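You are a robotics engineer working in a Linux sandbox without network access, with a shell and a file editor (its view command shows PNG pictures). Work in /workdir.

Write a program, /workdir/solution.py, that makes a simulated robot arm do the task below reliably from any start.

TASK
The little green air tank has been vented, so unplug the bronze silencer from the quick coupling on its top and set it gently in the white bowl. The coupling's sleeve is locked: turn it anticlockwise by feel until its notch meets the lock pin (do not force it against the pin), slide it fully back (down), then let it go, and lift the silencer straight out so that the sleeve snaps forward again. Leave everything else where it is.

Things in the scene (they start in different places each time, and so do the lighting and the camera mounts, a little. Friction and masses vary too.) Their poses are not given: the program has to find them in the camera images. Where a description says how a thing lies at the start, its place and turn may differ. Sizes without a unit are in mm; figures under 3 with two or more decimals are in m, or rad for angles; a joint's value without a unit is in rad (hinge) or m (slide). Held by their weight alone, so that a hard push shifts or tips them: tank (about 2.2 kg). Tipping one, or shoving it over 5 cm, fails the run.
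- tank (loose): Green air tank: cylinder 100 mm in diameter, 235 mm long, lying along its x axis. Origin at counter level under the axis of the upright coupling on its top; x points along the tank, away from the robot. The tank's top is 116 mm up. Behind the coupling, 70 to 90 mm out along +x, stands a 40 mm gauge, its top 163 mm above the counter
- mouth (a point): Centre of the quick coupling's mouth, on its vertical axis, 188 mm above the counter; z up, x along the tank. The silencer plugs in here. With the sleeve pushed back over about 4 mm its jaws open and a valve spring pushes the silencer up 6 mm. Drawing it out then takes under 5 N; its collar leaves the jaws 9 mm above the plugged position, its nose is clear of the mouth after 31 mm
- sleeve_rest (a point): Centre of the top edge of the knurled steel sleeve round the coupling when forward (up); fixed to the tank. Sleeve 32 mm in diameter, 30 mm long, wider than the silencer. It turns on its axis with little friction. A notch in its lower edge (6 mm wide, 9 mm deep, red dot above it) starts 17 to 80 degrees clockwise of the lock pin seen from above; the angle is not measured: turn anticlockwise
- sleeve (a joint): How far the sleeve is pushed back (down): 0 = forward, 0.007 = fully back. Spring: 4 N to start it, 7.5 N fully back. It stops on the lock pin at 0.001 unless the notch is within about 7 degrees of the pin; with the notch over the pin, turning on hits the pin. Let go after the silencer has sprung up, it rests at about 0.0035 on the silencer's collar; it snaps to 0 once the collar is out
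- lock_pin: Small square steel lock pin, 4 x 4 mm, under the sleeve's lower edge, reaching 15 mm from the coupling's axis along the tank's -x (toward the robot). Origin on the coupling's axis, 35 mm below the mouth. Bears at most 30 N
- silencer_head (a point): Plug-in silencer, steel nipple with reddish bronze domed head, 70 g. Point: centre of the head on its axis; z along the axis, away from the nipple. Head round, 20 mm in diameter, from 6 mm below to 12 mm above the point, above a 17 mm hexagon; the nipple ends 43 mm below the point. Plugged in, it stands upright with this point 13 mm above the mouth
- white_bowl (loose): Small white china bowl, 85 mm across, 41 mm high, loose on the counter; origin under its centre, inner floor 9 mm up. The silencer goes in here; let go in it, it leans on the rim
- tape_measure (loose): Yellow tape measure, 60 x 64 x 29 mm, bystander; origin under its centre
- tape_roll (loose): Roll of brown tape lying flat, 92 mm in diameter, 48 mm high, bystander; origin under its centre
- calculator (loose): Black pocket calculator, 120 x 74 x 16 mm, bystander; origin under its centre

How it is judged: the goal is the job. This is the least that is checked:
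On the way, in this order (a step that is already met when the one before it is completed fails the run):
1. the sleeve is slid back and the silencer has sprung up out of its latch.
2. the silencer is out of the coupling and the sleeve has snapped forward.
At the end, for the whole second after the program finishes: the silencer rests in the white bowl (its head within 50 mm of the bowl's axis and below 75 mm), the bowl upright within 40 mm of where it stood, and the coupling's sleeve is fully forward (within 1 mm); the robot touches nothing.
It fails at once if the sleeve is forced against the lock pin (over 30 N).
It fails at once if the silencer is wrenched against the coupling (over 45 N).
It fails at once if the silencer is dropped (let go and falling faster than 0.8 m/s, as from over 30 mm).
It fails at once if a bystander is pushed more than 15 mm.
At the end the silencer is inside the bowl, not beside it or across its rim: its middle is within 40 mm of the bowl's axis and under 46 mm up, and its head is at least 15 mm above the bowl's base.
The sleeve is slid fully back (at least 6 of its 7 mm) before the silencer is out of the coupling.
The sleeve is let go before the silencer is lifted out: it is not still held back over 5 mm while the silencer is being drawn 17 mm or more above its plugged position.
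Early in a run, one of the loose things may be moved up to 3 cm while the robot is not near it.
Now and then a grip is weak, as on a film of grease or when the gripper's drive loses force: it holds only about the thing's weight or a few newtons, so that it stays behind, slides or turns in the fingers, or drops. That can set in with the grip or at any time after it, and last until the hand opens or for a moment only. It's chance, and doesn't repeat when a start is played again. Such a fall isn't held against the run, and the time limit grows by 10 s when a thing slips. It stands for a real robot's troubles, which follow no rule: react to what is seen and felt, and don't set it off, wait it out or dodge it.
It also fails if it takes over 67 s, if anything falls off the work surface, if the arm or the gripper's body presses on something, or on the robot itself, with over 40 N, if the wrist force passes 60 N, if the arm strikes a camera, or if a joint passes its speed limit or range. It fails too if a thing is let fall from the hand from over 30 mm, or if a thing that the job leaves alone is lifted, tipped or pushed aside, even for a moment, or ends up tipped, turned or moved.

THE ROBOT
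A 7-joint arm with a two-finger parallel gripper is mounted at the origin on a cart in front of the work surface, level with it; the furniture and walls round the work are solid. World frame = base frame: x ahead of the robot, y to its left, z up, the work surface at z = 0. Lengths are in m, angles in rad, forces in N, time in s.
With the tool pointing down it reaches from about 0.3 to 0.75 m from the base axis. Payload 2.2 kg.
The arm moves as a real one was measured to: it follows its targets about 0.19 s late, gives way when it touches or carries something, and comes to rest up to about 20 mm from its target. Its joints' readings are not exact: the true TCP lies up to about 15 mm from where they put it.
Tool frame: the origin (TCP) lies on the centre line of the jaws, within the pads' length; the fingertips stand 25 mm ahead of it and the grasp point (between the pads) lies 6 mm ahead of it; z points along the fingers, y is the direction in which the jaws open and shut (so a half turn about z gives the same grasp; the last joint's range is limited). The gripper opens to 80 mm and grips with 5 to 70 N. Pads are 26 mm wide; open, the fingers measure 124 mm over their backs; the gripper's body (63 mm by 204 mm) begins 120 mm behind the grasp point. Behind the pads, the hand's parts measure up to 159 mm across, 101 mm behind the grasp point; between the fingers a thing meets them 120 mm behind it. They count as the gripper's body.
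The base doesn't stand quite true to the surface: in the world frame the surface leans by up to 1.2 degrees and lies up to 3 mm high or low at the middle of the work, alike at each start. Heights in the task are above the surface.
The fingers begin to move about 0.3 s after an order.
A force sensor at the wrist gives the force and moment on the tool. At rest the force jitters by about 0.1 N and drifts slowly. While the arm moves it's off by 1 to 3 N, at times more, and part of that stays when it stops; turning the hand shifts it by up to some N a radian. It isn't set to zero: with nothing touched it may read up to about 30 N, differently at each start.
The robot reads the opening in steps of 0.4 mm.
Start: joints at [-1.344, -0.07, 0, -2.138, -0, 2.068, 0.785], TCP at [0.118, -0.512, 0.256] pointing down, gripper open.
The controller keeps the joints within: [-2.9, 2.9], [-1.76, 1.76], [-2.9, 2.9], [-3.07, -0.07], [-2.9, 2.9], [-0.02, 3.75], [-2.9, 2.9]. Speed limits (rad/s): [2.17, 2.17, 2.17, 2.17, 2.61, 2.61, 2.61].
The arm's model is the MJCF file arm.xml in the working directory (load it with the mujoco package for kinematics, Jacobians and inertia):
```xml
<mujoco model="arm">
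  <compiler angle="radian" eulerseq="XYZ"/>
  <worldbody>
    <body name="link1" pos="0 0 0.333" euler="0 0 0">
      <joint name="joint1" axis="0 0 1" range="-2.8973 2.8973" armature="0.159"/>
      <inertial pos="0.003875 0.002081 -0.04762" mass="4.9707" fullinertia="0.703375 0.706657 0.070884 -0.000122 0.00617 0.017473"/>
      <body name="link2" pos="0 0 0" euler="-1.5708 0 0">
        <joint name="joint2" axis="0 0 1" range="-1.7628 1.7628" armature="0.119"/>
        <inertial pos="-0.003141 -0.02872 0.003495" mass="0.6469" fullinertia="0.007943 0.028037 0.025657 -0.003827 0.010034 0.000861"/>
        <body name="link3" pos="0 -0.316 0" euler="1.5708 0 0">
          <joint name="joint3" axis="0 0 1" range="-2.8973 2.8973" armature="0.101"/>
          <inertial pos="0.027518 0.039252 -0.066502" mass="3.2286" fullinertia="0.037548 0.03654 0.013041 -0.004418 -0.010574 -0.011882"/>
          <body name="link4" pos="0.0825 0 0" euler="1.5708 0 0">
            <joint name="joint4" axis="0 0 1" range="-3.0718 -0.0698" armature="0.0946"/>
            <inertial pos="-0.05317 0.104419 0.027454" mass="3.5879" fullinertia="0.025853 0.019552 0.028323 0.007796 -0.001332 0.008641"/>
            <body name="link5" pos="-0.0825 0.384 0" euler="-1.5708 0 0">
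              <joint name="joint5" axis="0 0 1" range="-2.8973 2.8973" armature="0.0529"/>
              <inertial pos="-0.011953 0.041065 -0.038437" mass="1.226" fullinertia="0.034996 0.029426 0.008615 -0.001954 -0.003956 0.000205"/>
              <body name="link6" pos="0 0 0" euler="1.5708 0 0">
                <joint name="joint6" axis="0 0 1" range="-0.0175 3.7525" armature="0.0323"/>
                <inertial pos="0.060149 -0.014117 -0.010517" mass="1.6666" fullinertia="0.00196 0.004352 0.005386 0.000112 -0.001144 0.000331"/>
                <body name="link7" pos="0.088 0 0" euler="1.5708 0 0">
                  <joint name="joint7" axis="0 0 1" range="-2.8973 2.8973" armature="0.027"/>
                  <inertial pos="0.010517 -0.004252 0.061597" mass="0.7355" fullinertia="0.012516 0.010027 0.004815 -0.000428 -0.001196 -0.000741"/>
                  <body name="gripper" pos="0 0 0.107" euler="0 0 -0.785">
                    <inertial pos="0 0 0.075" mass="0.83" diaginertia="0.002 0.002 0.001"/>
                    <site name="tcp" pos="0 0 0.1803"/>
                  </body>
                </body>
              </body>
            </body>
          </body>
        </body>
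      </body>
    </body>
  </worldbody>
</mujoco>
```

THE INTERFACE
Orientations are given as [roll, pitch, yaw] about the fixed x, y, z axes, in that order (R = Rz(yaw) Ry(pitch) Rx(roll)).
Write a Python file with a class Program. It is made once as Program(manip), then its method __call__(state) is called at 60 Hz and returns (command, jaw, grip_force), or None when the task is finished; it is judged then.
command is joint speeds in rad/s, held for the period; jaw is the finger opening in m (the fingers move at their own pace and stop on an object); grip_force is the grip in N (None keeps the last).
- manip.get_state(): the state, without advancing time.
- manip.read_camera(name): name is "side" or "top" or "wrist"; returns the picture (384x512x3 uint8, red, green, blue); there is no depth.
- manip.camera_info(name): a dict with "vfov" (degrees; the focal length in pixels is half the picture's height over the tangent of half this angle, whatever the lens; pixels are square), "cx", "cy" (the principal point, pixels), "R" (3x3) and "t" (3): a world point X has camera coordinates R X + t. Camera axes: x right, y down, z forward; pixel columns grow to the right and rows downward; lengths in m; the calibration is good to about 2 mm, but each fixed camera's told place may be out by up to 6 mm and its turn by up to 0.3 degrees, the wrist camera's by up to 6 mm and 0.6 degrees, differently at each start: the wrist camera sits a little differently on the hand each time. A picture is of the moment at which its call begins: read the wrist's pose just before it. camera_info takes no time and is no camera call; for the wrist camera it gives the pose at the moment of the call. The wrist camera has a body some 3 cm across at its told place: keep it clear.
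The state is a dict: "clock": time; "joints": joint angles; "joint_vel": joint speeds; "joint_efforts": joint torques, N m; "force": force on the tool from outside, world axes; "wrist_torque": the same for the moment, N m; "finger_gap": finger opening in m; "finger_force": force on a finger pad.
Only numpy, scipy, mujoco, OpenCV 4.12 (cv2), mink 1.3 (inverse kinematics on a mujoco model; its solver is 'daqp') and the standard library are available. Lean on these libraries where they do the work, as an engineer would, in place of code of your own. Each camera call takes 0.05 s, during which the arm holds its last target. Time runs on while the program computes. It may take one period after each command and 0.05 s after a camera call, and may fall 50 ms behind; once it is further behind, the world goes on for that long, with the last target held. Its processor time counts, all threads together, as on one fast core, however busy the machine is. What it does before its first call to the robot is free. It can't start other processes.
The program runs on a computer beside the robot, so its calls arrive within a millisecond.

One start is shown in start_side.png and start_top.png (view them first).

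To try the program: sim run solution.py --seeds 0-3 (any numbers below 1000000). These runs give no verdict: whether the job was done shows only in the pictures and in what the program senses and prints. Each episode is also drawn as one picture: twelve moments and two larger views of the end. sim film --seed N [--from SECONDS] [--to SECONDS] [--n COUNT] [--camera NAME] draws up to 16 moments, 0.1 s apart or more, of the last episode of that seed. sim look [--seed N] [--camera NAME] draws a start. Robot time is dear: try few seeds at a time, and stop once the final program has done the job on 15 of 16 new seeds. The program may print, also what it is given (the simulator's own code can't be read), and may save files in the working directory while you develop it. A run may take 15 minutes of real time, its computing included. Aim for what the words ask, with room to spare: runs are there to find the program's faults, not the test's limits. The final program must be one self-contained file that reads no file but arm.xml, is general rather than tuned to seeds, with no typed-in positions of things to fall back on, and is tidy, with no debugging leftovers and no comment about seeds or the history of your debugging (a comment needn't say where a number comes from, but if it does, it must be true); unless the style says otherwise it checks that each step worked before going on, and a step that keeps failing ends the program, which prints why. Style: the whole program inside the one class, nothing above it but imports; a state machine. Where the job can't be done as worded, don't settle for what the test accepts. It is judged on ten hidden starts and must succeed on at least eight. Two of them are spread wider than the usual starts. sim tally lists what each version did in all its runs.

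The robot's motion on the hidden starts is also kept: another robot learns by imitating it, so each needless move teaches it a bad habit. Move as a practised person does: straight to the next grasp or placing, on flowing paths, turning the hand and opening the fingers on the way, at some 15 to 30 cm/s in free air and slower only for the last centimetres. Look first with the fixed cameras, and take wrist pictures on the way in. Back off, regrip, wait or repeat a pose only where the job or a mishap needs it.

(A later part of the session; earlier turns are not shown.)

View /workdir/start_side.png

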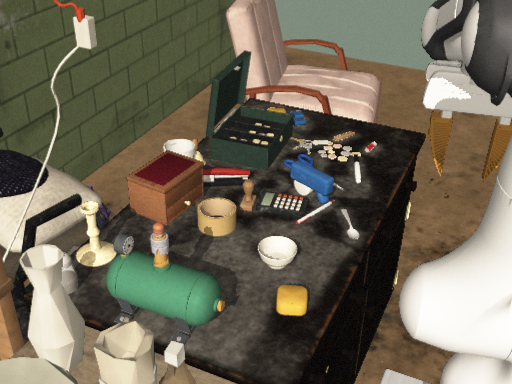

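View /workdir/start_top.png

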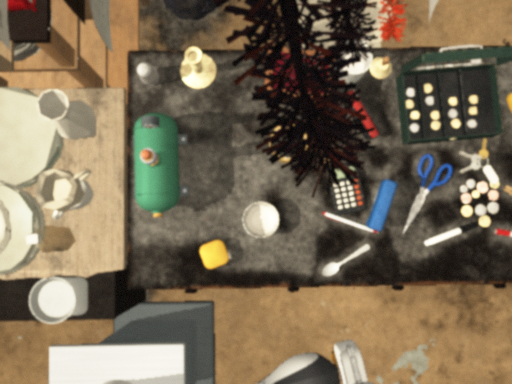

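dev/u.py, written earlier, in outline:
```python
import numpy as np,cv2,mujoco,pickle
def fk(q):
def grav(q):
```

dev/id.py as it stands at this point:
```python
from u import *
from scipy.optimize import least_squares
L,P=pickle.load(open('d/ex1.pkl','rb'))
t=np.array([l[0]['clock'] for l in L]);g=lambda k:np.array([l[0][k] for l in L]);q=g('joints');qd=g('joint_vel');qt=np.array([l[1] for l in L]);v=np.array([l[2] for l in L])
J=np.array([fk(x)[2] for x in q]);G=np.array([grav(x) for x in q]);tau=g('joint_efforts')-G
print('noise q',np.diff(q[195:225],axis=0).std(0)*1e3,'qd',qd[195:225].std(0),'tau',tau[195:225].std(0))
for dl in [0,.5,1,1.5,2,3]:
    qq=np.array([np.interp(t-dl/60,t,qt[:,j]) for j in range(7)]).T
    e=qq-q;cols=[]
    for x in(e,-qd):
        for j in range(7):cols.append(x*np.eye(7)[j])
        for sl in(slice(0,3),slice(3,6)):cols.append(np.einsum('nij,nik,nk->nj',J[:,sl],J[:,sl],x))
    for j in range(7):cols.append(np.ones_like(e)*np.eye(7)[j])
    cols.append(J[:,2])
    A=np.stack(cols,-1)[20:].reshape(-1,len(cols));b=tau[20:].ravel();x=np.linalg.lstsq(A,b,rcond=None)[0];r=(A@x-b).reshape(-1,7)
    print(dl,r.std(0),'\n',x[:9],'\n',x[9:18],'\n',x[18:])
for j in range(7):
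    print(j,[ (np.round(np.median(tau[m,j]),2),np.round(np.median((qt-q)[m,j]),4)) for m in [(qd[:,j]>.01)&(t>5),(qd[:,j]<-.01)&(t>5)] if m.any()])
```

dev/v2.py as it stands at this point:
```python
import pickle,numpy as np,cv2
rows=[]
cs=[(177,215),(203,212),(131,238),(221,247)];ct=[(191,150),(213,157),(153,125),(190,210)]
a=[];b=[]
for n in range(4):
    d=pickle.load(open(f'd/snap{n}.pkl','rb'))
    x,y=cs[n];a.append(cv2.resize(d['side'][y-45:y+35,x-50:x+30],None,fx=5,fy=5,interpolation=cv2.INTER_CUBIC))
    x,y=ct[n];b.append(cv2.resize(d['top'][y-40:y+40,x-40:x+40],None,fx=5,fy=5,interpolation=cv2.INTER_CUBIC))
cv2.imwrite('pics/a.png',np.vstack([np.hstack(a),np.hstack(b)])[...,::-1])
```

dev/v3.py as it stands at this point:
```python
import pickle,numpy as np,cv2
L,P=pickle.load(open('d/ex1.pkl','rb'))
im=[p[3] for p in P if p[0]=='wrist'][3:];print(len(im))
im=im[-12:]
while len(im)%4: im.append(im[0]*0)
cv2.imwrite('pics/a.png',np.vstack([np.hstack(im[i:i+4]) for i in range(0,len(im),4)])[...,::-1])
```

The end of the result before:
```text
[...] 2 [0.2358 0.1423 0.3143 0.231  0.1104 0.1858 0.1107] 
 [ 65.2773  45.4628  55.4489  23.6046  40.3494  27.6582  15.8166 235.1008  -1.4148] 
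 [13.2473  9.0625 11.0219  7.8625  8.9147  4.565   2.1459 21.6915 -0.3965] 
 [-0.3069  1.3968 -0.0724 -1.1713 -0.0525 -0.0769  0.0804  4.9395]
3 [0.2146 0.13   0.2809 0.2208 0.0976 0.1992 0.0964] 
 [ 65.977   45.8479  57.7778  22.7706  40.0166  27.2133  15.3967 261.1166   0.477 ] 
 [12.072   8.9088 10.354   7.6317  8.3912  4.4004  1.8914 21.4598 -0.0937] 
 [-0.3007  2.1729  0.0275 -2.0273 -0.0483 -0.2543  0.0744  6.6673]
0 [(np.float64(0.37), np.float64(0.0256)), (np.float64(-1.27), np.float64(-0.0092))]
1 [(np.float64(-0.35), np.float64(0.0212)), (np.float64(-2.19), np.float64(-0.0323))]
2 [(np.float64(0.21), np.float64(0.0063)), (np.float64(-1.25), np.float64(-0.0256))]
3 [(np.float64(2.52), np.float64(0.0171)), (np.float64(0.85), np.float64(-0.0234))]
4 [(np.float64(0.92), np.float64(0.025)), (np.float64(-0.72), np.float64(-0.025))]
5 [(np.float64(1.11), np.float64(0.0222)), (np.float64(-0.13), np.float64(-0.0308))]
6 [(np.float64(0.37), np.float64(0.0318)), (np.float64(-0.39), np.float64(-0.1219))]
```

```bash
cd /workdir; cat >> dev/id.py <<'E'
print('-----')
qd2=np.gradient(q,t,axis=0)
# fine time base: target ramps in the last period only
tt=np.sort(np.r_[t,t[1:]-1/60+1e-6]);idx=np.searchsorted(t,tt,side='right')-1;QT=qt[idx]
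for dl in [2,3,4,5,6,7]:
    qq=np.array([np.interp(t-dl/60,tt,QT[:,j]) for j in range(7)]).T
    e=qq-q;cols=[]
    for x in(e,-qd):
        for j in range(7):cols.append(x*np.eye(7)[j])
        for sl in(slice(0,3),slice(3,6)):cols.append(np.einsum('nij,nik,nk->nj',J[:,sl],J[:,sl],x))
    for j in range(7):cols.append(np.ones_like(e)*np.eye(7)[j])
    cols.append(J[:,2])
    A=np.stack(cols,-1)[20:].reshape(-1,len(cols));b=tau[20:].ravel();x=np.linalg.lstsq(A,b,rcond=None)[0];r=(A@x-b).reshape(-1,7)
    print(dl,r.std(0),'\n',x[:9],'\n',x[9:18],'\n',x[18:])
k=np.searchsorted(t,14.35)
print(np.c_[t,qt[:,6],q[:,6],qd[:,6],tau[:,6]][k:k+25])
k=np.searchsorted(t,16.85)
print(np.c_[t,qt[:,6],q[:,6],qd[:,6],tau[:,6]][k:k+25])
m=t>5.5
plot(t[m],[(f'j{j} e,q (mrad), tau*20',np.c_[(qt-q)[m,j].clip(-.04,.04)*1e3,(q[m,j]-q[m,j][0]).clip(-.04,.04)*1e3,(tau[m,j]-tau[m,j].mean())*20]) for j in range(7)])
E
python dev/id.py | sed -n '/-----/,$p'
```

View /workdir/pics/p.png

```text
-----
2 [0.2592 0.1497 0.3319 0.2312 0.1126 0.1792 0.1133] 
 [ 65.132   45.818   54.7222  23.9448  40.5852  27.9615  15.904  226.7498  -1.7422] 
 [13.0882  9.0574 10.7935  7.8676  8.892   4.4651  2.094  19.1684 -0.4342] 
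 [-0.308   1.5418 -0.0619 -1.3239 -0.055  -0.1012  0.0813  5.303 ]
3 [0.2276 0.1354 0.2909 0.2212 0.1012 0.1924 0.0993] 
 [ 65.7838  46.054   57.0481  23.0686  40.2059  27.4533  15.4953 251.8222   0.0843] 
 [12.0789  8.8997 10.2709  7.634   8.4713  4.3214  1.882  19.4914 -0.142 ] 
 [-0.3029  2.1946  0.0242 -2.0458 -0.0509 -0.2527  0.0757  6.7449]
4 [0.265  0.1449 0.3032 0.2237 0.0975 0.1963 0.0961] 
 [ 65.8158  46.9245  58.819   22.3017  40.3694  27.6028  15.216  262.9389   0.9726] 
 [10.7244  8.6736  9.3584  7.2267  7.8081  4.0156  1.5442 15.4235 -0.0399] 
 [-0.2952  3.0758  0.1287 -3.0075 -0.0489 -0.4406  0.0726  8.7689]
5 [0.3029 0.1575 0.3277 0.2324 0.0945 0.1992 0.0911] 
 [ 65.9423  47.416   59.7835  21.6382  40.2855  27.6318  15.1854 269.0308   1.551 ] 
 [ 9.8279  8.469   8.675   6.9052  7.2036  3.7695  1.3545 12.4389  0.0093] 
 [-0.2918  3.6126  0.1912 -3.5932 -0.0485 -0.5547  0.0705 10.0033]
6 [0.3581 0.1803 0.377  0.2468 0.0956 0.1903 0.0932] 
 [ 65.8064  48.1552  59.4418  21.4569  40.5597  28.1216  15.399  259.1393   1.1273] 
 [ 9.0894  8.2253  7.9617  6.5582  6.6236  3.4161  1.1523  7.6353 -0.0511] 
 [-0.2911  4.0194  0.2294 -4.0289 -0.0515 -0.6311  0.0712 10.9854]
7 [0.4483 0.232  0.4699 0.2807 0.1085 0.1549 0.1099] 
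 [ 65.199   49.5212  56.3042  22.2488  41.7802  29.7083  16.1479 212.6784  -1.4535] 
 [ 8.3272  7.6093  6.9285  5.9028  5.9054  2.5701  0.7736 -2.0243 -0.2572] 
 [-0.2947  4.2903  0.229  -4.2965 -0.0626 -0.6544  0.0773 11.7653]
[[14.35    1.2418  1.2593 -0.0003 -0.3366]
 [14.3667  1.2418  1.2592 -0.0008 -0.3008]
 [14.3833  1.2418  1.2593  0.0008 -0.2926]
 [14.4     1.2418  1.2593 -0.0011 -0.3481]
 [14.4167  1.2326  1.2593  0.0015 -0.3471]
 [14.4333  1.2234  1.2592  0.0005 -0.302 ]
 [14.45    1.2142  1.2592  0.0015 -0.3125]
 [14.4667  1.205   1.2593 -0.0001 -0.2393]
 [14.4833  1.1958  1.2591 -0.0216 -0.46  ]
 [14.5     1.1866  1.2584 -0.0733 -0.6043]
 [14.5167  1.1774  1.2566 -0.1321 -0.5695]
 [14.5333  1.1682  1.2539 -0.1893 -0.5099]
 [14.55    1.1591  1.2504 -0.2389 -0.5126]
 [14.5667  1.1499  1.2461 -0.2796 -0.5095]
 [14.5833  1.1407  1.2411 -0.3176 -0.5105]
 [14.6     1.1315  1.2355 -0.3501 -0.5104]
 [14.6167  1.1223  1.2295 -0.3773 -0.443 ]
 [14.6333  1.1131  1.2229 -0.402  -0.5245]
 [14.65    1.1039  1.2161 -0.4227 -0.4459]
 [14.6667  1.0947  1.2089 -0.4404 -0.4413]
 [14.6833  1.0855  1.2014 -0.456  -0.4421]
 [14.7     1.0763  1.1936 -0.4697 -0.4623]
 [14.7167  1.0671  1.1857 -0.4823 -0.3916]
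 [14.7333  1.0579  1.1776 -0.4917 -0.436 ]
 [14.75    1.0487  1.1694 -0.4999 -0.403 ]]
[[16.85   -0.1121  0.0098 -0.5535 -0.424 ]
 [16.8667 -0.1213  0.0006 -0.5533 -0.4261]
 [16.8833 -0.1305 -0.0086 -0.5515 -0.4024]
 [16.9    -0.1398 -0.0179 -0.5536 -0.3531]
 [16.9167 -0.1398 -0.0271 -0.5529 -0.4157]
 [16.9333 -0.1398 -0.0363 -0.5536 -0.3806]
 [16.95   -0.1398 -0.0455 -0.5522 -0.4441]
 [16.9667 -0.1398 -0.0547 -0.554  -0.3974]
 [16.9833 -0.1398 -0.0638 -0.5235 -0.2541]
 [17.     -0.1398 -0.0721 -0.4667 -0.2386]
 [17.0167 -0.1398 -0.0794 -0.4111 -0.2685]
 [17.0333 -0.1398 -0.0859 -0.3575 -0.2417]
 [17.05   -0.1398 -0.0914 -0.3099 -0.2575]
 [17.0667 -0.1398 -0.0962 -0.2675 -0.2619]
 [17.0833 -0.1398 -0.1004 -0.232  -0.2499]
 [17.1    -0.1398 -0.104  -0.2008 -0.2892]
 [17.1167 -0.1398 -0.1071 -0.176  -0.2813]
 [17.1333 -0.1398 -0.1098 -0.1504 -0.3393]
 [17.15   -0.1398 -0.1121 -0.1277 -0.3518]
 [17.1667 -0.1398 -0.1141 -0.1111 -0.2808]
 [17.1833 -0.1398 -0.1159 -0.0973 -0.2728]
 [17.2    -0.1398 -0.1174 -0.0826 -0.3363]
 [17.2167 -0.1398 -0.1187 -0.0733 -0.3561]
 [17.2333 -0.1398 -0.1198 -0.0592 -0.3311]
 [17.25   -0.1398 -0.1207 -0.0534 -0.314 ]]
```

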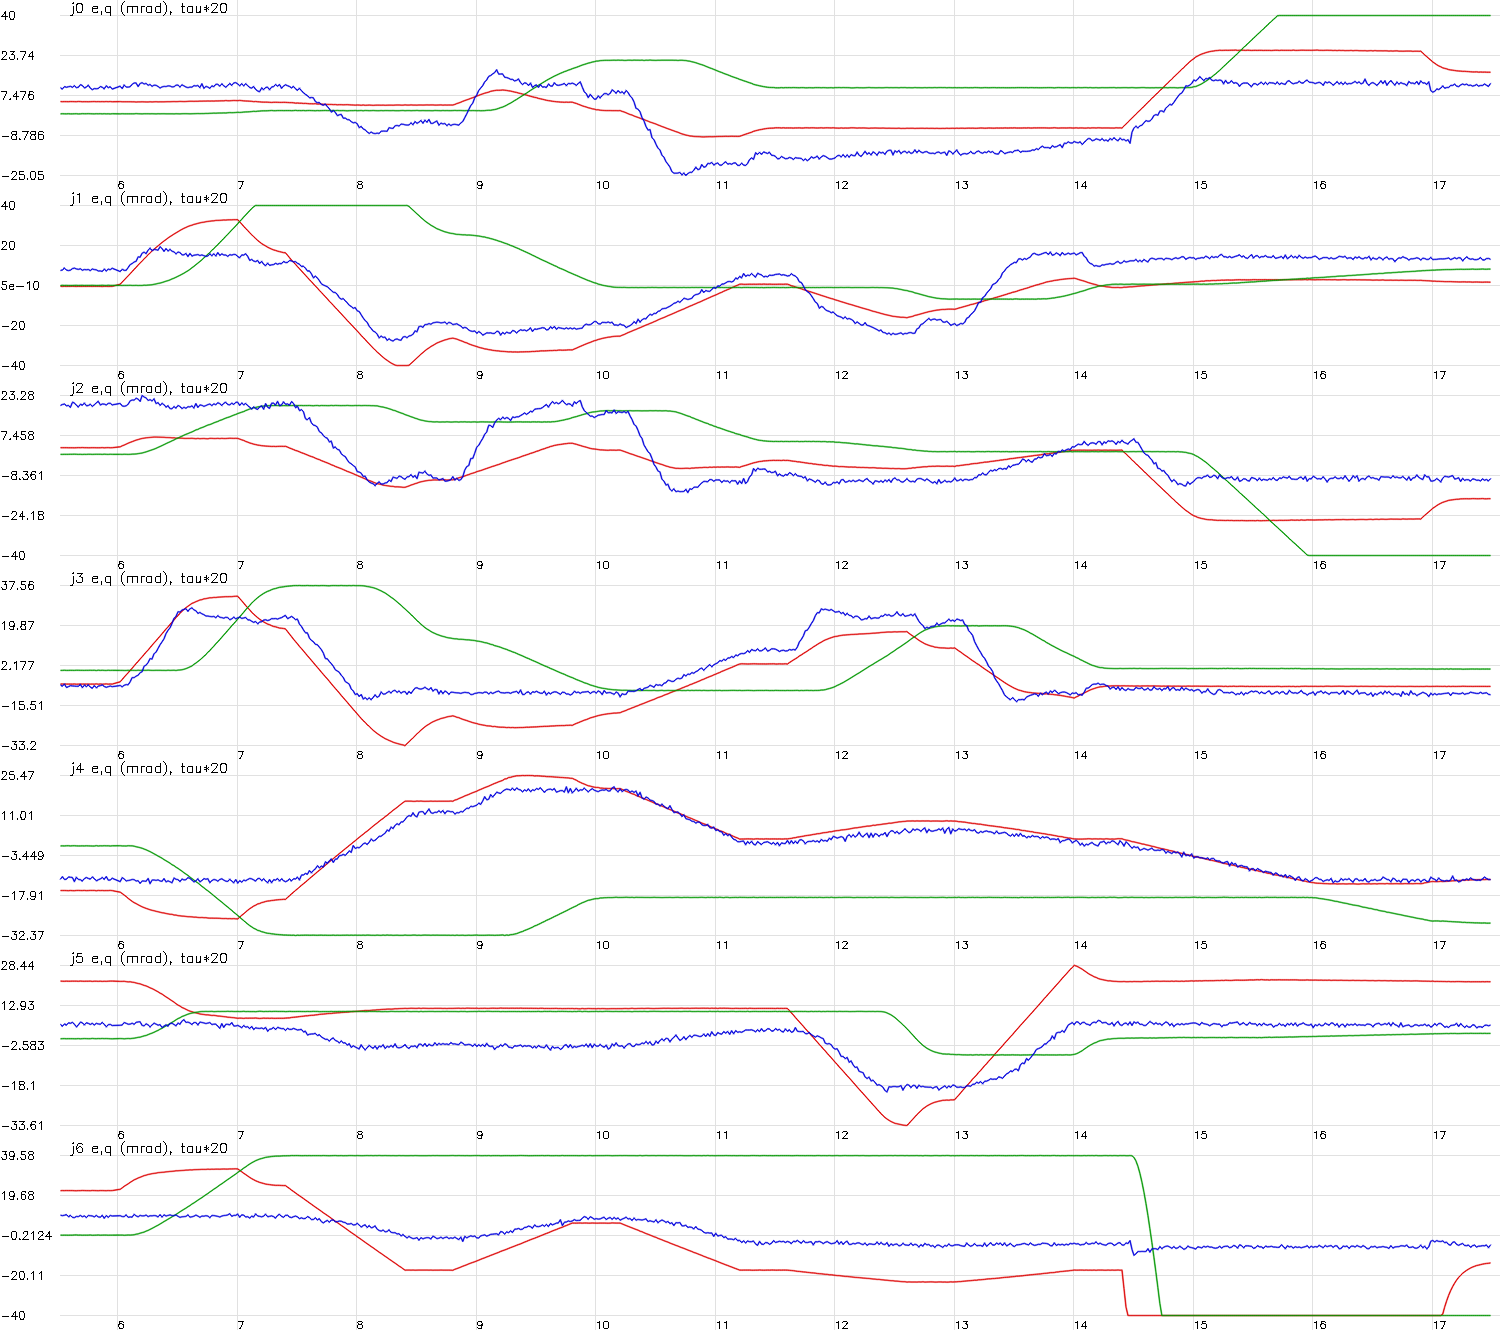

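```bash
cd /workdir; cat > dev/id2.py <<'E'
from u import *
L,P=pickle.load(open('d/ex1.pkl','rb'))
t=np.array([l[0]['clock'] for l in L]);g=lambda k:np.array([l[0][k] for l in L]);q=g('joints');qd=g('joint_vel');qt=np.array([l[1] for l in L])
F=[fk(x) for x in q];J0=np.array([f[2] for f in F]);Z=np.array([f[1][:,2] for f in F]);G=np.array([grav(x) for x in q]);tau=g('joint_efforts')-G
tt=np.sort(np.r_[t,t[1:]-1/60+1e-6]);idx=np.searchsorted(t,tt,side='right')-1;QT=qt[idx]
for off in [0,-.1,-.18,-.22]:
  J=J0.copy();J[:,:3]+=np.cross(J0[:,3:].transpose(0,2,1),(Z*off)[:,None]).transpose(0,2,1)
  for dl in [3,3.5,4]:
    qq=np.array([np.interp(t-dl/60,tt,QT[:,j]) for j in range(7)]).T
    e=qq-q;cols=[]
    for x in(e,-qd):
        for j in range(7):cols.append(x*np.eye(7)[j])
        for sl in(slice(0,3),slice(3,6)):cols.append(np.einsum('nij,nik,nk->nj',J[:,sl],J[:,sl],x))
    for j in range(7):cols.append(np.ones_like(e)*np.eye(7)[j])
    cols.append(J[:,2])
    A=np.stack(cols,-1)[200:].reshape(-1,len(cols));b=tau[200:].ravel();x=np.linalg.lstsq(A,b,rcond=None)[0];r=(A@x-b).reshape(-1,7)
    print(off,dl,r.std(0))
    if off==-.18:print(x[:9],'\n',x[9:18],'\n',x[18:])
E
python dev/id2.py
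```

```text
0 3 [0.1637 0.1282 0.2386 0.1865 0.0771 0.1415 0.0896]
0 3.5 [0.1632 0.1286 0.2393 0.1848 0.0765 0.1436 0.0853]
0 4 [0.1639 0.1342 0.2408 0.1876 0.0763 0.1455 0.0856]
-0.1 3 [0.0937 0.0745 0.123  0.0964 0.059  0.0967 0.047 ]
-0.1 3.5 [0.0915 0.0682 0.1197 0.0891 0.0609 0.0979 0.0432]
-0.1 4 [0.0946 0.0747 0.1193 0.0943 0.0628 0.099  0.0541]
-0.18 3 [0.0439 0.0455 0.0421 0.0546 0.0292 0.033  0.0367]
[ 39.6059  29.9221  49.6776  25.3537  35.9082  25.7658  10.7984 380.3279  12.5781] 
 [ 5.602   7.4381  6.4911  6.2925  4.4061  2.9663  1.5631 36.9718  1.7509] 
 [-0.2833 -0.0041 -0.2845  0.422  -0.0327  0.1979  0.0316  1.2753]
-0.18 3.5 [0.0412 0.0361 0.0391 0.0402 0.0266 0.0275 0.0362]
[ 39.5447  29.6751  50.4743  25.4442  35.3186  25.3779  10.3211 388.7839  13.9861] 
 [ 5.42    7.1605  6.2162  6.2329  3.7939  2.6648  1.3957 34.4385  1.824 ] 
 [-0.28   -0.0761 -0.2903  0.499  -0.0295  0.204   0.0289  1.0547]
-0.18 4 [0.0518 0.0477 0.0444 0.0548 0.0284 0.0264 0.053 ]
[ 39.4198  29.6941  51.1708  25.4496  35.0604  25.2525   9.9611 391.851   14.5457] 
 [ 5.2279  6.9651  5.8387  6.121   3.3476  2.3816  1.2523 30.9917  1.7354] 
 [-0.2783 -0.1837 -0.3015  0.6158 -0.0281  0.223   0.0272  0.7779]
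-0.22 3 [0.0559 0.0571 0.0514 0.0612 0.0481 0.0686 0.0373]
-0.22 3.5 [0.0565 0.0544 0.0536 0.0511 0.0442 0.066  0.0365]
-0.22 4 [0.0657 0.0648 0.06   0.0662 0.0441 0.0653 0.0526]
```

```bash
cd /workdir; cat > dev/core.py <<'E'
from collections import deque

import cv2
import mink
import mujoco
import numpy as np
from scipy.optimize import least_squares
from scipy.spatial.transform import Rotation


class Program:
    DT = 1 / 60
    DELAY = 0.075
    JOINT_K = np.array([40, 30, 50, 25, 35, 25, 10.0])
    JOINT_D = np.array([5.4, 7.1, 6.2, 6.2, 3.8, 2.7, 1.4])
    FLANGE_K = np.repeat([400, 15.0], 3)
    FLANGE_D = np.repeat([35, 1.8], 3)
    FRICTION = np.array([0.8, 0.9, 0.72, 0.83, 0.8, 0.6, 0.36])
    KF=.8; V0=.012; KE=6; KI=2.5; KP=.5

    def __init__(self, manip):
        self.manip = manip
        self.model = mujoco.MjModel.from_xml_path("arm.xml")
        self.arm = mink.Configuration(self.model)
        self.plan = mink.Configuration(self.model)
        self.pose_task = mink.FrameTask("tcp", "site", 1.0, 1.0)
        self.limits = [mink.ConfigurationLimit(self.model, min_distance_from_limits=0.05)]
        self.target=None
        self.bias=np.zeros(7);self.press=0.;self.touching=False
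        self.g=self.run()

    def sense(self,state):
        self.state=state;self.now=state['clock']
        self.arm.update(state['joints'])
        T=self.arm.get_transform_frame_to_world('tcp','site').as_matrix()
        self.tcp,self.hand=T[:3,3],T[:3,:3]
        self.yaw=np.arctan2(T[1,0],T[0,0])

    def stroke(self,step,duration,wait=0.,ramp=.5):
        self.strokes.append((np.array(step,float),self.now+self.DELAY+wait,duration,min(ramp,duration/2)))

    def reference(self,t):
        out=np.zeros((3,4));out[0]=self.origin
        for step,start,duration,ramp in self.strokes:
            for sign,x in((1,(t-start)/ramp),(-1,(t-start-duration)/ramp+1)):
                u=min(max(x,0),1)
                shape=[ramp*(u**3-u**4/2+max(x-1,0)),u*u*(3-2*u),6*u*(1-u)/ramp]
                out+=sign*np.outer(shape,step)/(duration-ramp)
        return out

    def drive(self,lead=0.):
        def down(yaw): return Rotation.from_euler('xyz',[np.pi,0,yaw]).as_matrix()
        pose,vel,acc=self.reference(self.now+self.DELAY+lead)
        self.pose_task.set_target(mink.SE3.from_rotation_and_translation(mink.SO3.from_matrix(down(pose[3])),pose[:3]))
        for _ in range(2):
            self.plan.integrate_inplace(mink.solve_ik(self.plan,[self.pose_task],1.,'daqp',1e-6,limits=self.limits),1.)
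        jac,flange=np.zeros((2,6,7));data=self.arm.data
        mujoco.mj_jacSite(self.model,data,jac[:3],jac[3:],0)
        mujoco.mj_jacBody(self.model,data,flange[:3],flange[3:],self.model.body('gripper').id)
        inverse=np.linalg.pinv(jac)
        qd,qdd=(inverse[:,[0,1,2,5]]@x for x in(vel,acc))
        K=np.diag(self.JOINT_K)+flange.T*self.FLANGE_K@flange
        D=np.diag(self.JOINT_D)+flange.T*self.FLANGE_D@flange
        torque=D@qd+self.arm.get_inertia_matrix()@qdd-self.press*jac[2]
        due=self.reference(self.now)[0]
        err=inverse@np.r_[due[:3]-self.tcp,Rotation.from_matrix(down(due[3])@self.hand.T).as_rotvec()]
        if self.touching: err*=0
        self.bias=np.clip(self.bias+self.KI*self.DT*K@err,-2,2)
        torque+=self.bias+self.KP*K@err+self.KF*self.FRICTION*np.tanh((qd+self.KE*err)/self.V0)
        speed=np.clip((self.plan.q+np.linalg.solve(K,torque)-self.target)/self.DT,-2,2)
        self.target=self.target+speed*self.DT
        return speed
    def run(self):
        self.stroke([.42,.33,0,.3],2.5)
        self.stroke([0,0,.04,0],1.)
        self.stroke([0,0,-.11,0],1.7,2.0,.85)
        while self.now<2.6: yield
        self.stroke([.008,-.006,0,0],.7)
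        while self.now<3.2: yield
        self.stroke([-.002,.002,.003,0],.5)
        while self.now<5: yield
        self.stroke([0,0,.035,0],.7)
        while self.now<6.5: yield
        self.stroke([0,0,.06,0],.9)
        self.stroke([-.1,-.2,0,0],1.3,.6)
        self.stroke([0,0,-.18,0],1.4,1.4)
        while self.now<10.5: yield
    def __call__(self,state):
        self.sense(state)
        if self.target is None:
            self.target=state['joints'].copy();self.plan.update(self.target);self.origin=np.r_[self.tcp,self.yaw];self.strokes=[]
        if next(self.g,1):return None
        return self.drive(),.08,20
E
cat > dev/lsim.py <<'E'
from u import *
import time,sys
from core import Program
def run(seed,**kw):
    r=np.random.default_rng(seed)
    m=mujoco.MjModel.from_xml_path('arm.xml');m.opt.gravity[:]=0;m.opt.timestep=1/600;m.opt.noslip_iterations=10;m.dof_solimp[:,:2]=.999
    m.dof_frictionloss[:]=Program.FRICTION*r.uniform(.75,1.25,7);d=mujoco.MjData(m);d.qpos[:]=[-1.344,-.07,0,-2.138,0,2.068,.785]
    b=np.array([.17,.7,.23,-.68,-.13,-.2,0])+r.normal(0,.15,7)*Program.FRICTION
    P=Program(None);P.__dict__.update(kw);qt=d.qpos.copy();H=[qt.copy()]*35;L=[];J=np.zeros((6,7));t0=time.time()
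    while 1:
        c=P({'clock':d.time,'joints':d.qpos+r.normal(0,3e-5,7)})
        if c is None:break
        L.append(np.r_[d.time,(P.reference(d.time)[0][:3]-P.tcp)*1e3,c[0],d.qvel,P.bias])
        for k in range(10):
            qt=qt+c[0]/600;H.append(qt);mujoco.mj_step1(m,d);mujoco.mj_jacBody(m,d,J[:3],J[3:],8)
            d.qfrc_applied=(np.diag(P.JOINT_K)+J.T*P.FLANGE_K@J)@(H[-36]-d.qpos)-(np.diag(P.JOINT_D)+J.T*P.FLANGE_D@J)@d.qvel+b;mujoco.mj_step2(m,d)
    return np.array(L)
if __name__=='__main__':
  for kw in [{},dict(KF=.6),dict(KF=.9),dict(KI=5),dict(KI=1.5),dict(KP=0),dict(KP=1,KI=4),dict(KE=3),dict(KE=12),dict(V0=.025),dict(V0=.006,KE=3)]:
    o=[]
    for s in range(4):
        L=run(s,**kw);t=L[:,0];e=np.linalg.norm(L[:,1:4],axis=1)
        o.append([e[t>1].max(),e[(t>3.7)&(t<4.2)].mean(),e[(t>4.2)&(t<5)].mean(),e[(t>5)&(t<5.8)].max(),e[(t>5.8)&(t<6.5)].mean(),np.abs(L[(t>4.2)&(t<5),4:11]).mean()*100,np.abs(L[(t>4.2)&(t<5),11:18]).mean()*100])
    print(kw,np.mean(o,0).round(2))
  L=run(0);plot(L[:,0],[('e',L[:,1:4]),('cmd',L[:,4:11]),('qd',L[:,11:18]),('bias',L[:,18:])])
E
time python dev/lsim.py
```

View /workdir/pics/p.png

```text
{} [2.66 1.   0.58 2.   0.53 0.74 0.04]
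{'KF': 0.6} [3.66 1.07 0.52 2.27 0.48 0.6  0.06]
{'KF': 0.9} [2.53 0.94 0.59 2.27 0.59 0.85 0.02]
{'KI': 5} [2.67 0.76 0.36 2.55 0.68 0.94 0.04]
{'KI': 1.5} [2.58 0.99 0.72 1.82 0.8  0.61 0.05]
{'KP': 0} [3.29 0.96 0.66 2.21 0.57 0.72 0.05]
{'KP': 1, 'KI': 4} [2.58 0.7  0.44 1.87 0.39 0.95 0.02]
{'KE': 3} [2.83 1.05 0.72 2.19 0.66 0.55 0.05]
{'KE': 12} [2.52 0.84 0.57 1.78 0.43 0.95 0.03]
{'V0': 0.025} [2.75 0.76 0.39 1.86 0.48 0.53 0.08]
{'V0': 0.006, 'KE': 3} [2.74 0.99 0.68 2.16 0.41 0.77 0.04]

real	0m48.851s
user	0m48.870s
sys	0m0.161s
```

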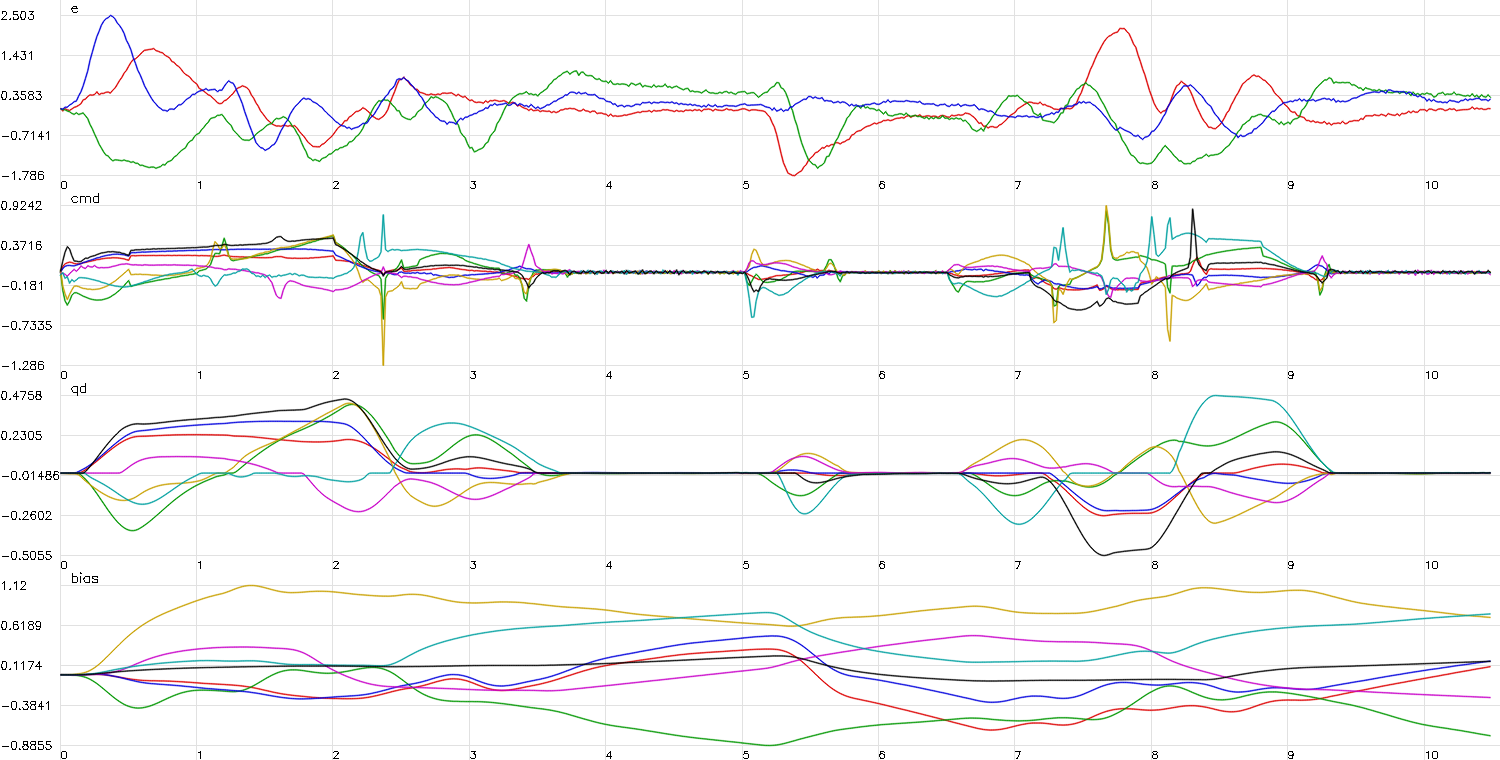

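```bash
cd /workdir; cat > dev/t2.py <<'E'
from u import *
import time
from scipy.optimize import least_squares
from scipy.spatial.transform import Rotation
L,P=pickle.load(open('d/ex1.pkl','rb'))
W=[p[1:] for p in P if p[0]=='wrist']
for n in range(4):
    d=pickle.load(open(f'd/snap{n}.pkl','rb'));W.append((d['st'],d['wrist_i'],d['wrist']))
def Km(i):
    f=192/np.tan(np.radians(i['vfov'])/2);return np.array([[f,0,i['cx']],[0,f,i['cy']],[0,0,1]])
def project(Pm,X):
    c=X@Pm[:,:3].T+Pm[:,3];return c[...,:2]/c[...,2:]
def edges(im,pts,nrm,reach=2.5):
    s=np.arange(-reach,reach+.01,.25);g=np.float32(pts[:,None]+s[:,None]*nrm[:,None])
    pr=cv2.remap(np.float32(im),g[...,0],g[...,1],cv2.INTER_LINEAR)
    w=np.linalg.norm(pr[:,4:]-pr[:,:-4],axis=2);w=np.maximum(w-.6*w.max(1,keepdims=True),0)+1e-6
    return pts+(w@s[2:-2]/w.sum(1))[:,None]*nrm
def tips(im,Pm,gap):
    rgb=cv2.GaussianBlur(np.float32(im),(3,3),0)+4;ch=rgb/rgb.sum(2,keepdims=True);out=[]
    for side in(-1,1):
        u,v=np.int32(project(Pm,np.array([.013,side*gap/2,.025])))
        own=np.median(ch[v+55:v+75,u+side*45-10:u+side*45+10].reshape(-1,3),0)
        mask=np.uint8(np.linalg.norm(ch-own,axis=2)<.055)
        wedge=np.zeros((70,70),np.uint8);cv2.fillPoly(wedge,[np.int32([[35,12],[35,69],[35+side*35,69],[35+side*35,28]])],1)
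        win=mask[v-12-22:v+58+22,u-35-22:u+35+22]
        sc=cv2.matchTemplate(win,wedge,cv2.TM_CCOEFF_NORMED);_,best,_,loc=cv2.minMaxLoc(sc)
        apex=np.array([u,v])+loc-22.
        lines=[]
        for d in(np.array([0,1.]),np.array([side*.91,.415])):
            pts=edges(im,apex+np.arange(5,36)[:,None]*d,np.tile([d[1],-d[0]],(31,1)),4)
            vx,vy,x,y=cv2.fitLine(np.float32(pts),cv2.DIST_HUBER,.3,.01,.01).ravel();lines.append([vy,-vx,y*vx-x*vy])
        c=np.cross(*lines);out.append(np.r_[c[:2]/c[2],best])
    return np.array(out)
a=np.linspace(0,2*np.pi,48,endpoint=False);D=np.c_[np.cos(a),np.sin(a)]
def ring(r,z):return np.c_[r*D,np.full(48,z)]
HEAD=np.vstack([ring(.01,-.006)]+[ring(.01*np.cos(t),.002+.01*np.sin(t)) for t in np.linspace(0,1.5,8)])
def bronze(im):
    h=cv2.cvtColor(cv2.GaussianBlur(im,(3,3),0),cv2.COLOR_RGB2HSV)
    return cv2.morphologyEx(cv2.inRange(h,(3,90,45),(14,205,255)),cv2.MORPH_OPEN,np.ones((3,3),np.uint8))
tiles=[]
for k,(st,i,im) in enumerate(W):
    p,R,_=fk(st['joints']);E=np.c_[i['R']@R,i['R']@p+i['t']];K=Km(i);t0=time.time()
    T=tips(im,K@E,st['finger_gap']);X=np.array([[.013,s*st['finger_gap']/2,.025] for s in(-1,1)])
    def adj(x):
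        Q=Rotation.from_rotvec([0,0,x[3]]).as_matrix();return np.c_[Q@E[:,:3],Q@E[:,3]+x[:3]]
    r=least_squares(lambda x:(project(K@adj(x),X)-T[:,:2]).ravel(),np.zeros(4));s=f'{k} {T[:,2].round(2)} {(r.x*1e3).round(1)} {time.time()-t0:.3f}'
    if k==0:x0=r.x
    if 5<=k<15:
        Pm=K@adj(x0)@np.linalg.inv(np.r_[np.c_[R,p],[[0,0,0,1]]]);h=np.array([.47,-.178,.201]);uv=project(Pm,h)
        n,l,ss,ce=cv2.connectedComponentsWithStats(bronze(im));dist=np.linalg.norm(ce-uv,axis=1)+1e3*(ss[:,4]<100);j=dist[1:].argmin()+1
        c=max(cv2.findContours(np.uint8(l==j),cv2.RETR_EXTERNAL,cv2.CHAIN_APPROX_NONE)[0],key=len)[:,0]*1.
        nr=c-ce[j];nr/=np.linalg.norm(nr,axis=1)[:,None];e=edges(im,c+.5*nr,nr)
        def res(x):return (e@D.T-(project(Pm,HEAD+x)@D.T).max(0)).max(1)
        r=least_squares(res,h,loss='soft_l1',f_scale=.3,x_scale=.001);r=least_squares(res,r.x,loss='cauchy',f_scale=.3,x_scale=.001);s+=f' head {(r.x*1e3).round(1)} {np.median(np.abs(r.fun)):.2f} tcp {p}'
        u,v=np.int32(ce[j]);u=max(u,32);tl=cv2.resize(im[v-32:v+32,u-32:u+32],None,fx=6,fy=6,interpolation=cv2.INTER_CUBIC)
        for q in e:cv2.circle(tl,np.int32((q-[u-32,v-32]+.5)*6),1,(0,0,255),-1)
        cv2.polylines(tl,[cv2.convexHull(np.int32((project(Pm,HEAD+r.x)-[u-32,v-32]+.5)*6))],True,(0,255,255));tiles.append(tl)
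    print(s)
cv2.imwrite('pics/a.png',np.vstack([np.hstack(tiles[:5]),np.hstack(tiles[5:])])[...,::-1])
E
python dev/t2.py
```

View /workdir/pics/a.png

```text
0 [0.97 0.97] [ 1.3  3.6 -0.6 -6.7] 0.063
1 [0.97 0.97] [ 1.3  3.7 -0.2 -5.8] 0.033
2 [0.97 0.97] [ 1.3  3.7  0.1 -7.8] 0.031
3 [0.97 0.97] [ 1.3  3.7 -0.4 -6.5] 0.028
4 [0.96 0.97] [  1.    2.3  -0.8 -38.4] 0.028
5 [0.96 0.97] [ 1.3  3.7 -0.8 -8.5] 0.031 head [ 475.  -181.4  207.1] 0.71 tcp [ 0.3371 -0.3082  0.2892]
6 [0.96 0.97] [ 1.3  3.7 -1.  -8.6] 0.036 head [ 474.4 -186.8  219.7] 0.31 tcp [ 0.4019 -0.2365  0.3034]
7 [0.95 0.97] [  1.2   3.7  -0.7 -11.1] 0.031 head [ 476.7 -184.4  217.8] 0.13 tcp [ 0.4452 -0.1932  0.3134]
8 [0.96 0.96] [ 1.3  3.6 -0.5 -9.9] 0.031 head [ 477.3 -184.1  217.3] 0.24 tcp [ 0.4629 -0.1798  0.3159]
9 [0.97 0.96] [ 1.3  3.6 -0.6 -9.3] 0.030 head [ 477.3 -184.1  217.3] 0.22 tcp [ 0.4629 -0.1799  0.3158]
10 [0.97 0.97] [  1.3   3.6  -0.6 -10.5] 0.028 head [ 477.5 -184.3  218.1] 0.13 tcp [ 0.4627 -0.1785  0.3103]
11 [0.97 0.97] [  1.2   3.6   0.  -13.4] 0.028 head [ 477.3 -184.1  217. ] 0.16 tcp [ 0.4629 -0.1769  0.2862]
12 [0.96 0.98] [  1.2   3.6   0.1 -15.5] 0.029 head [ 477.2 -183.9  216.2] 0.13 tcp [ 0.4629 -0.1758  0.2642]
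13 [0.96 0.98] [  1.2   3.6   0.1 -16. ] 0.029 head [ 477.3 -183.9  216.1] 0.13 tcp [ 0.4632 -0.1757  0.2608]
14 [0.98 0.98] [ 1.3  3.6  0.9 -9.9] 0.030 head [ 477.9 -182.4  216.5] 0.32 tcp [ 0.4644 -0.1734  0.2615]
15 [0.96 0.97] [ 0.   0.6 -2.6 -1.4] 0.026
16 [0.96 0.97] [1.2 4.1 0.7 3.9] 0.030
17 [0.96 0.98] [-4.2  2.7 -0.3 -6.2] 0.027
18 [0.97 0.97] [ 1.3  3.6 -0.6 -6.7] 0.027
```

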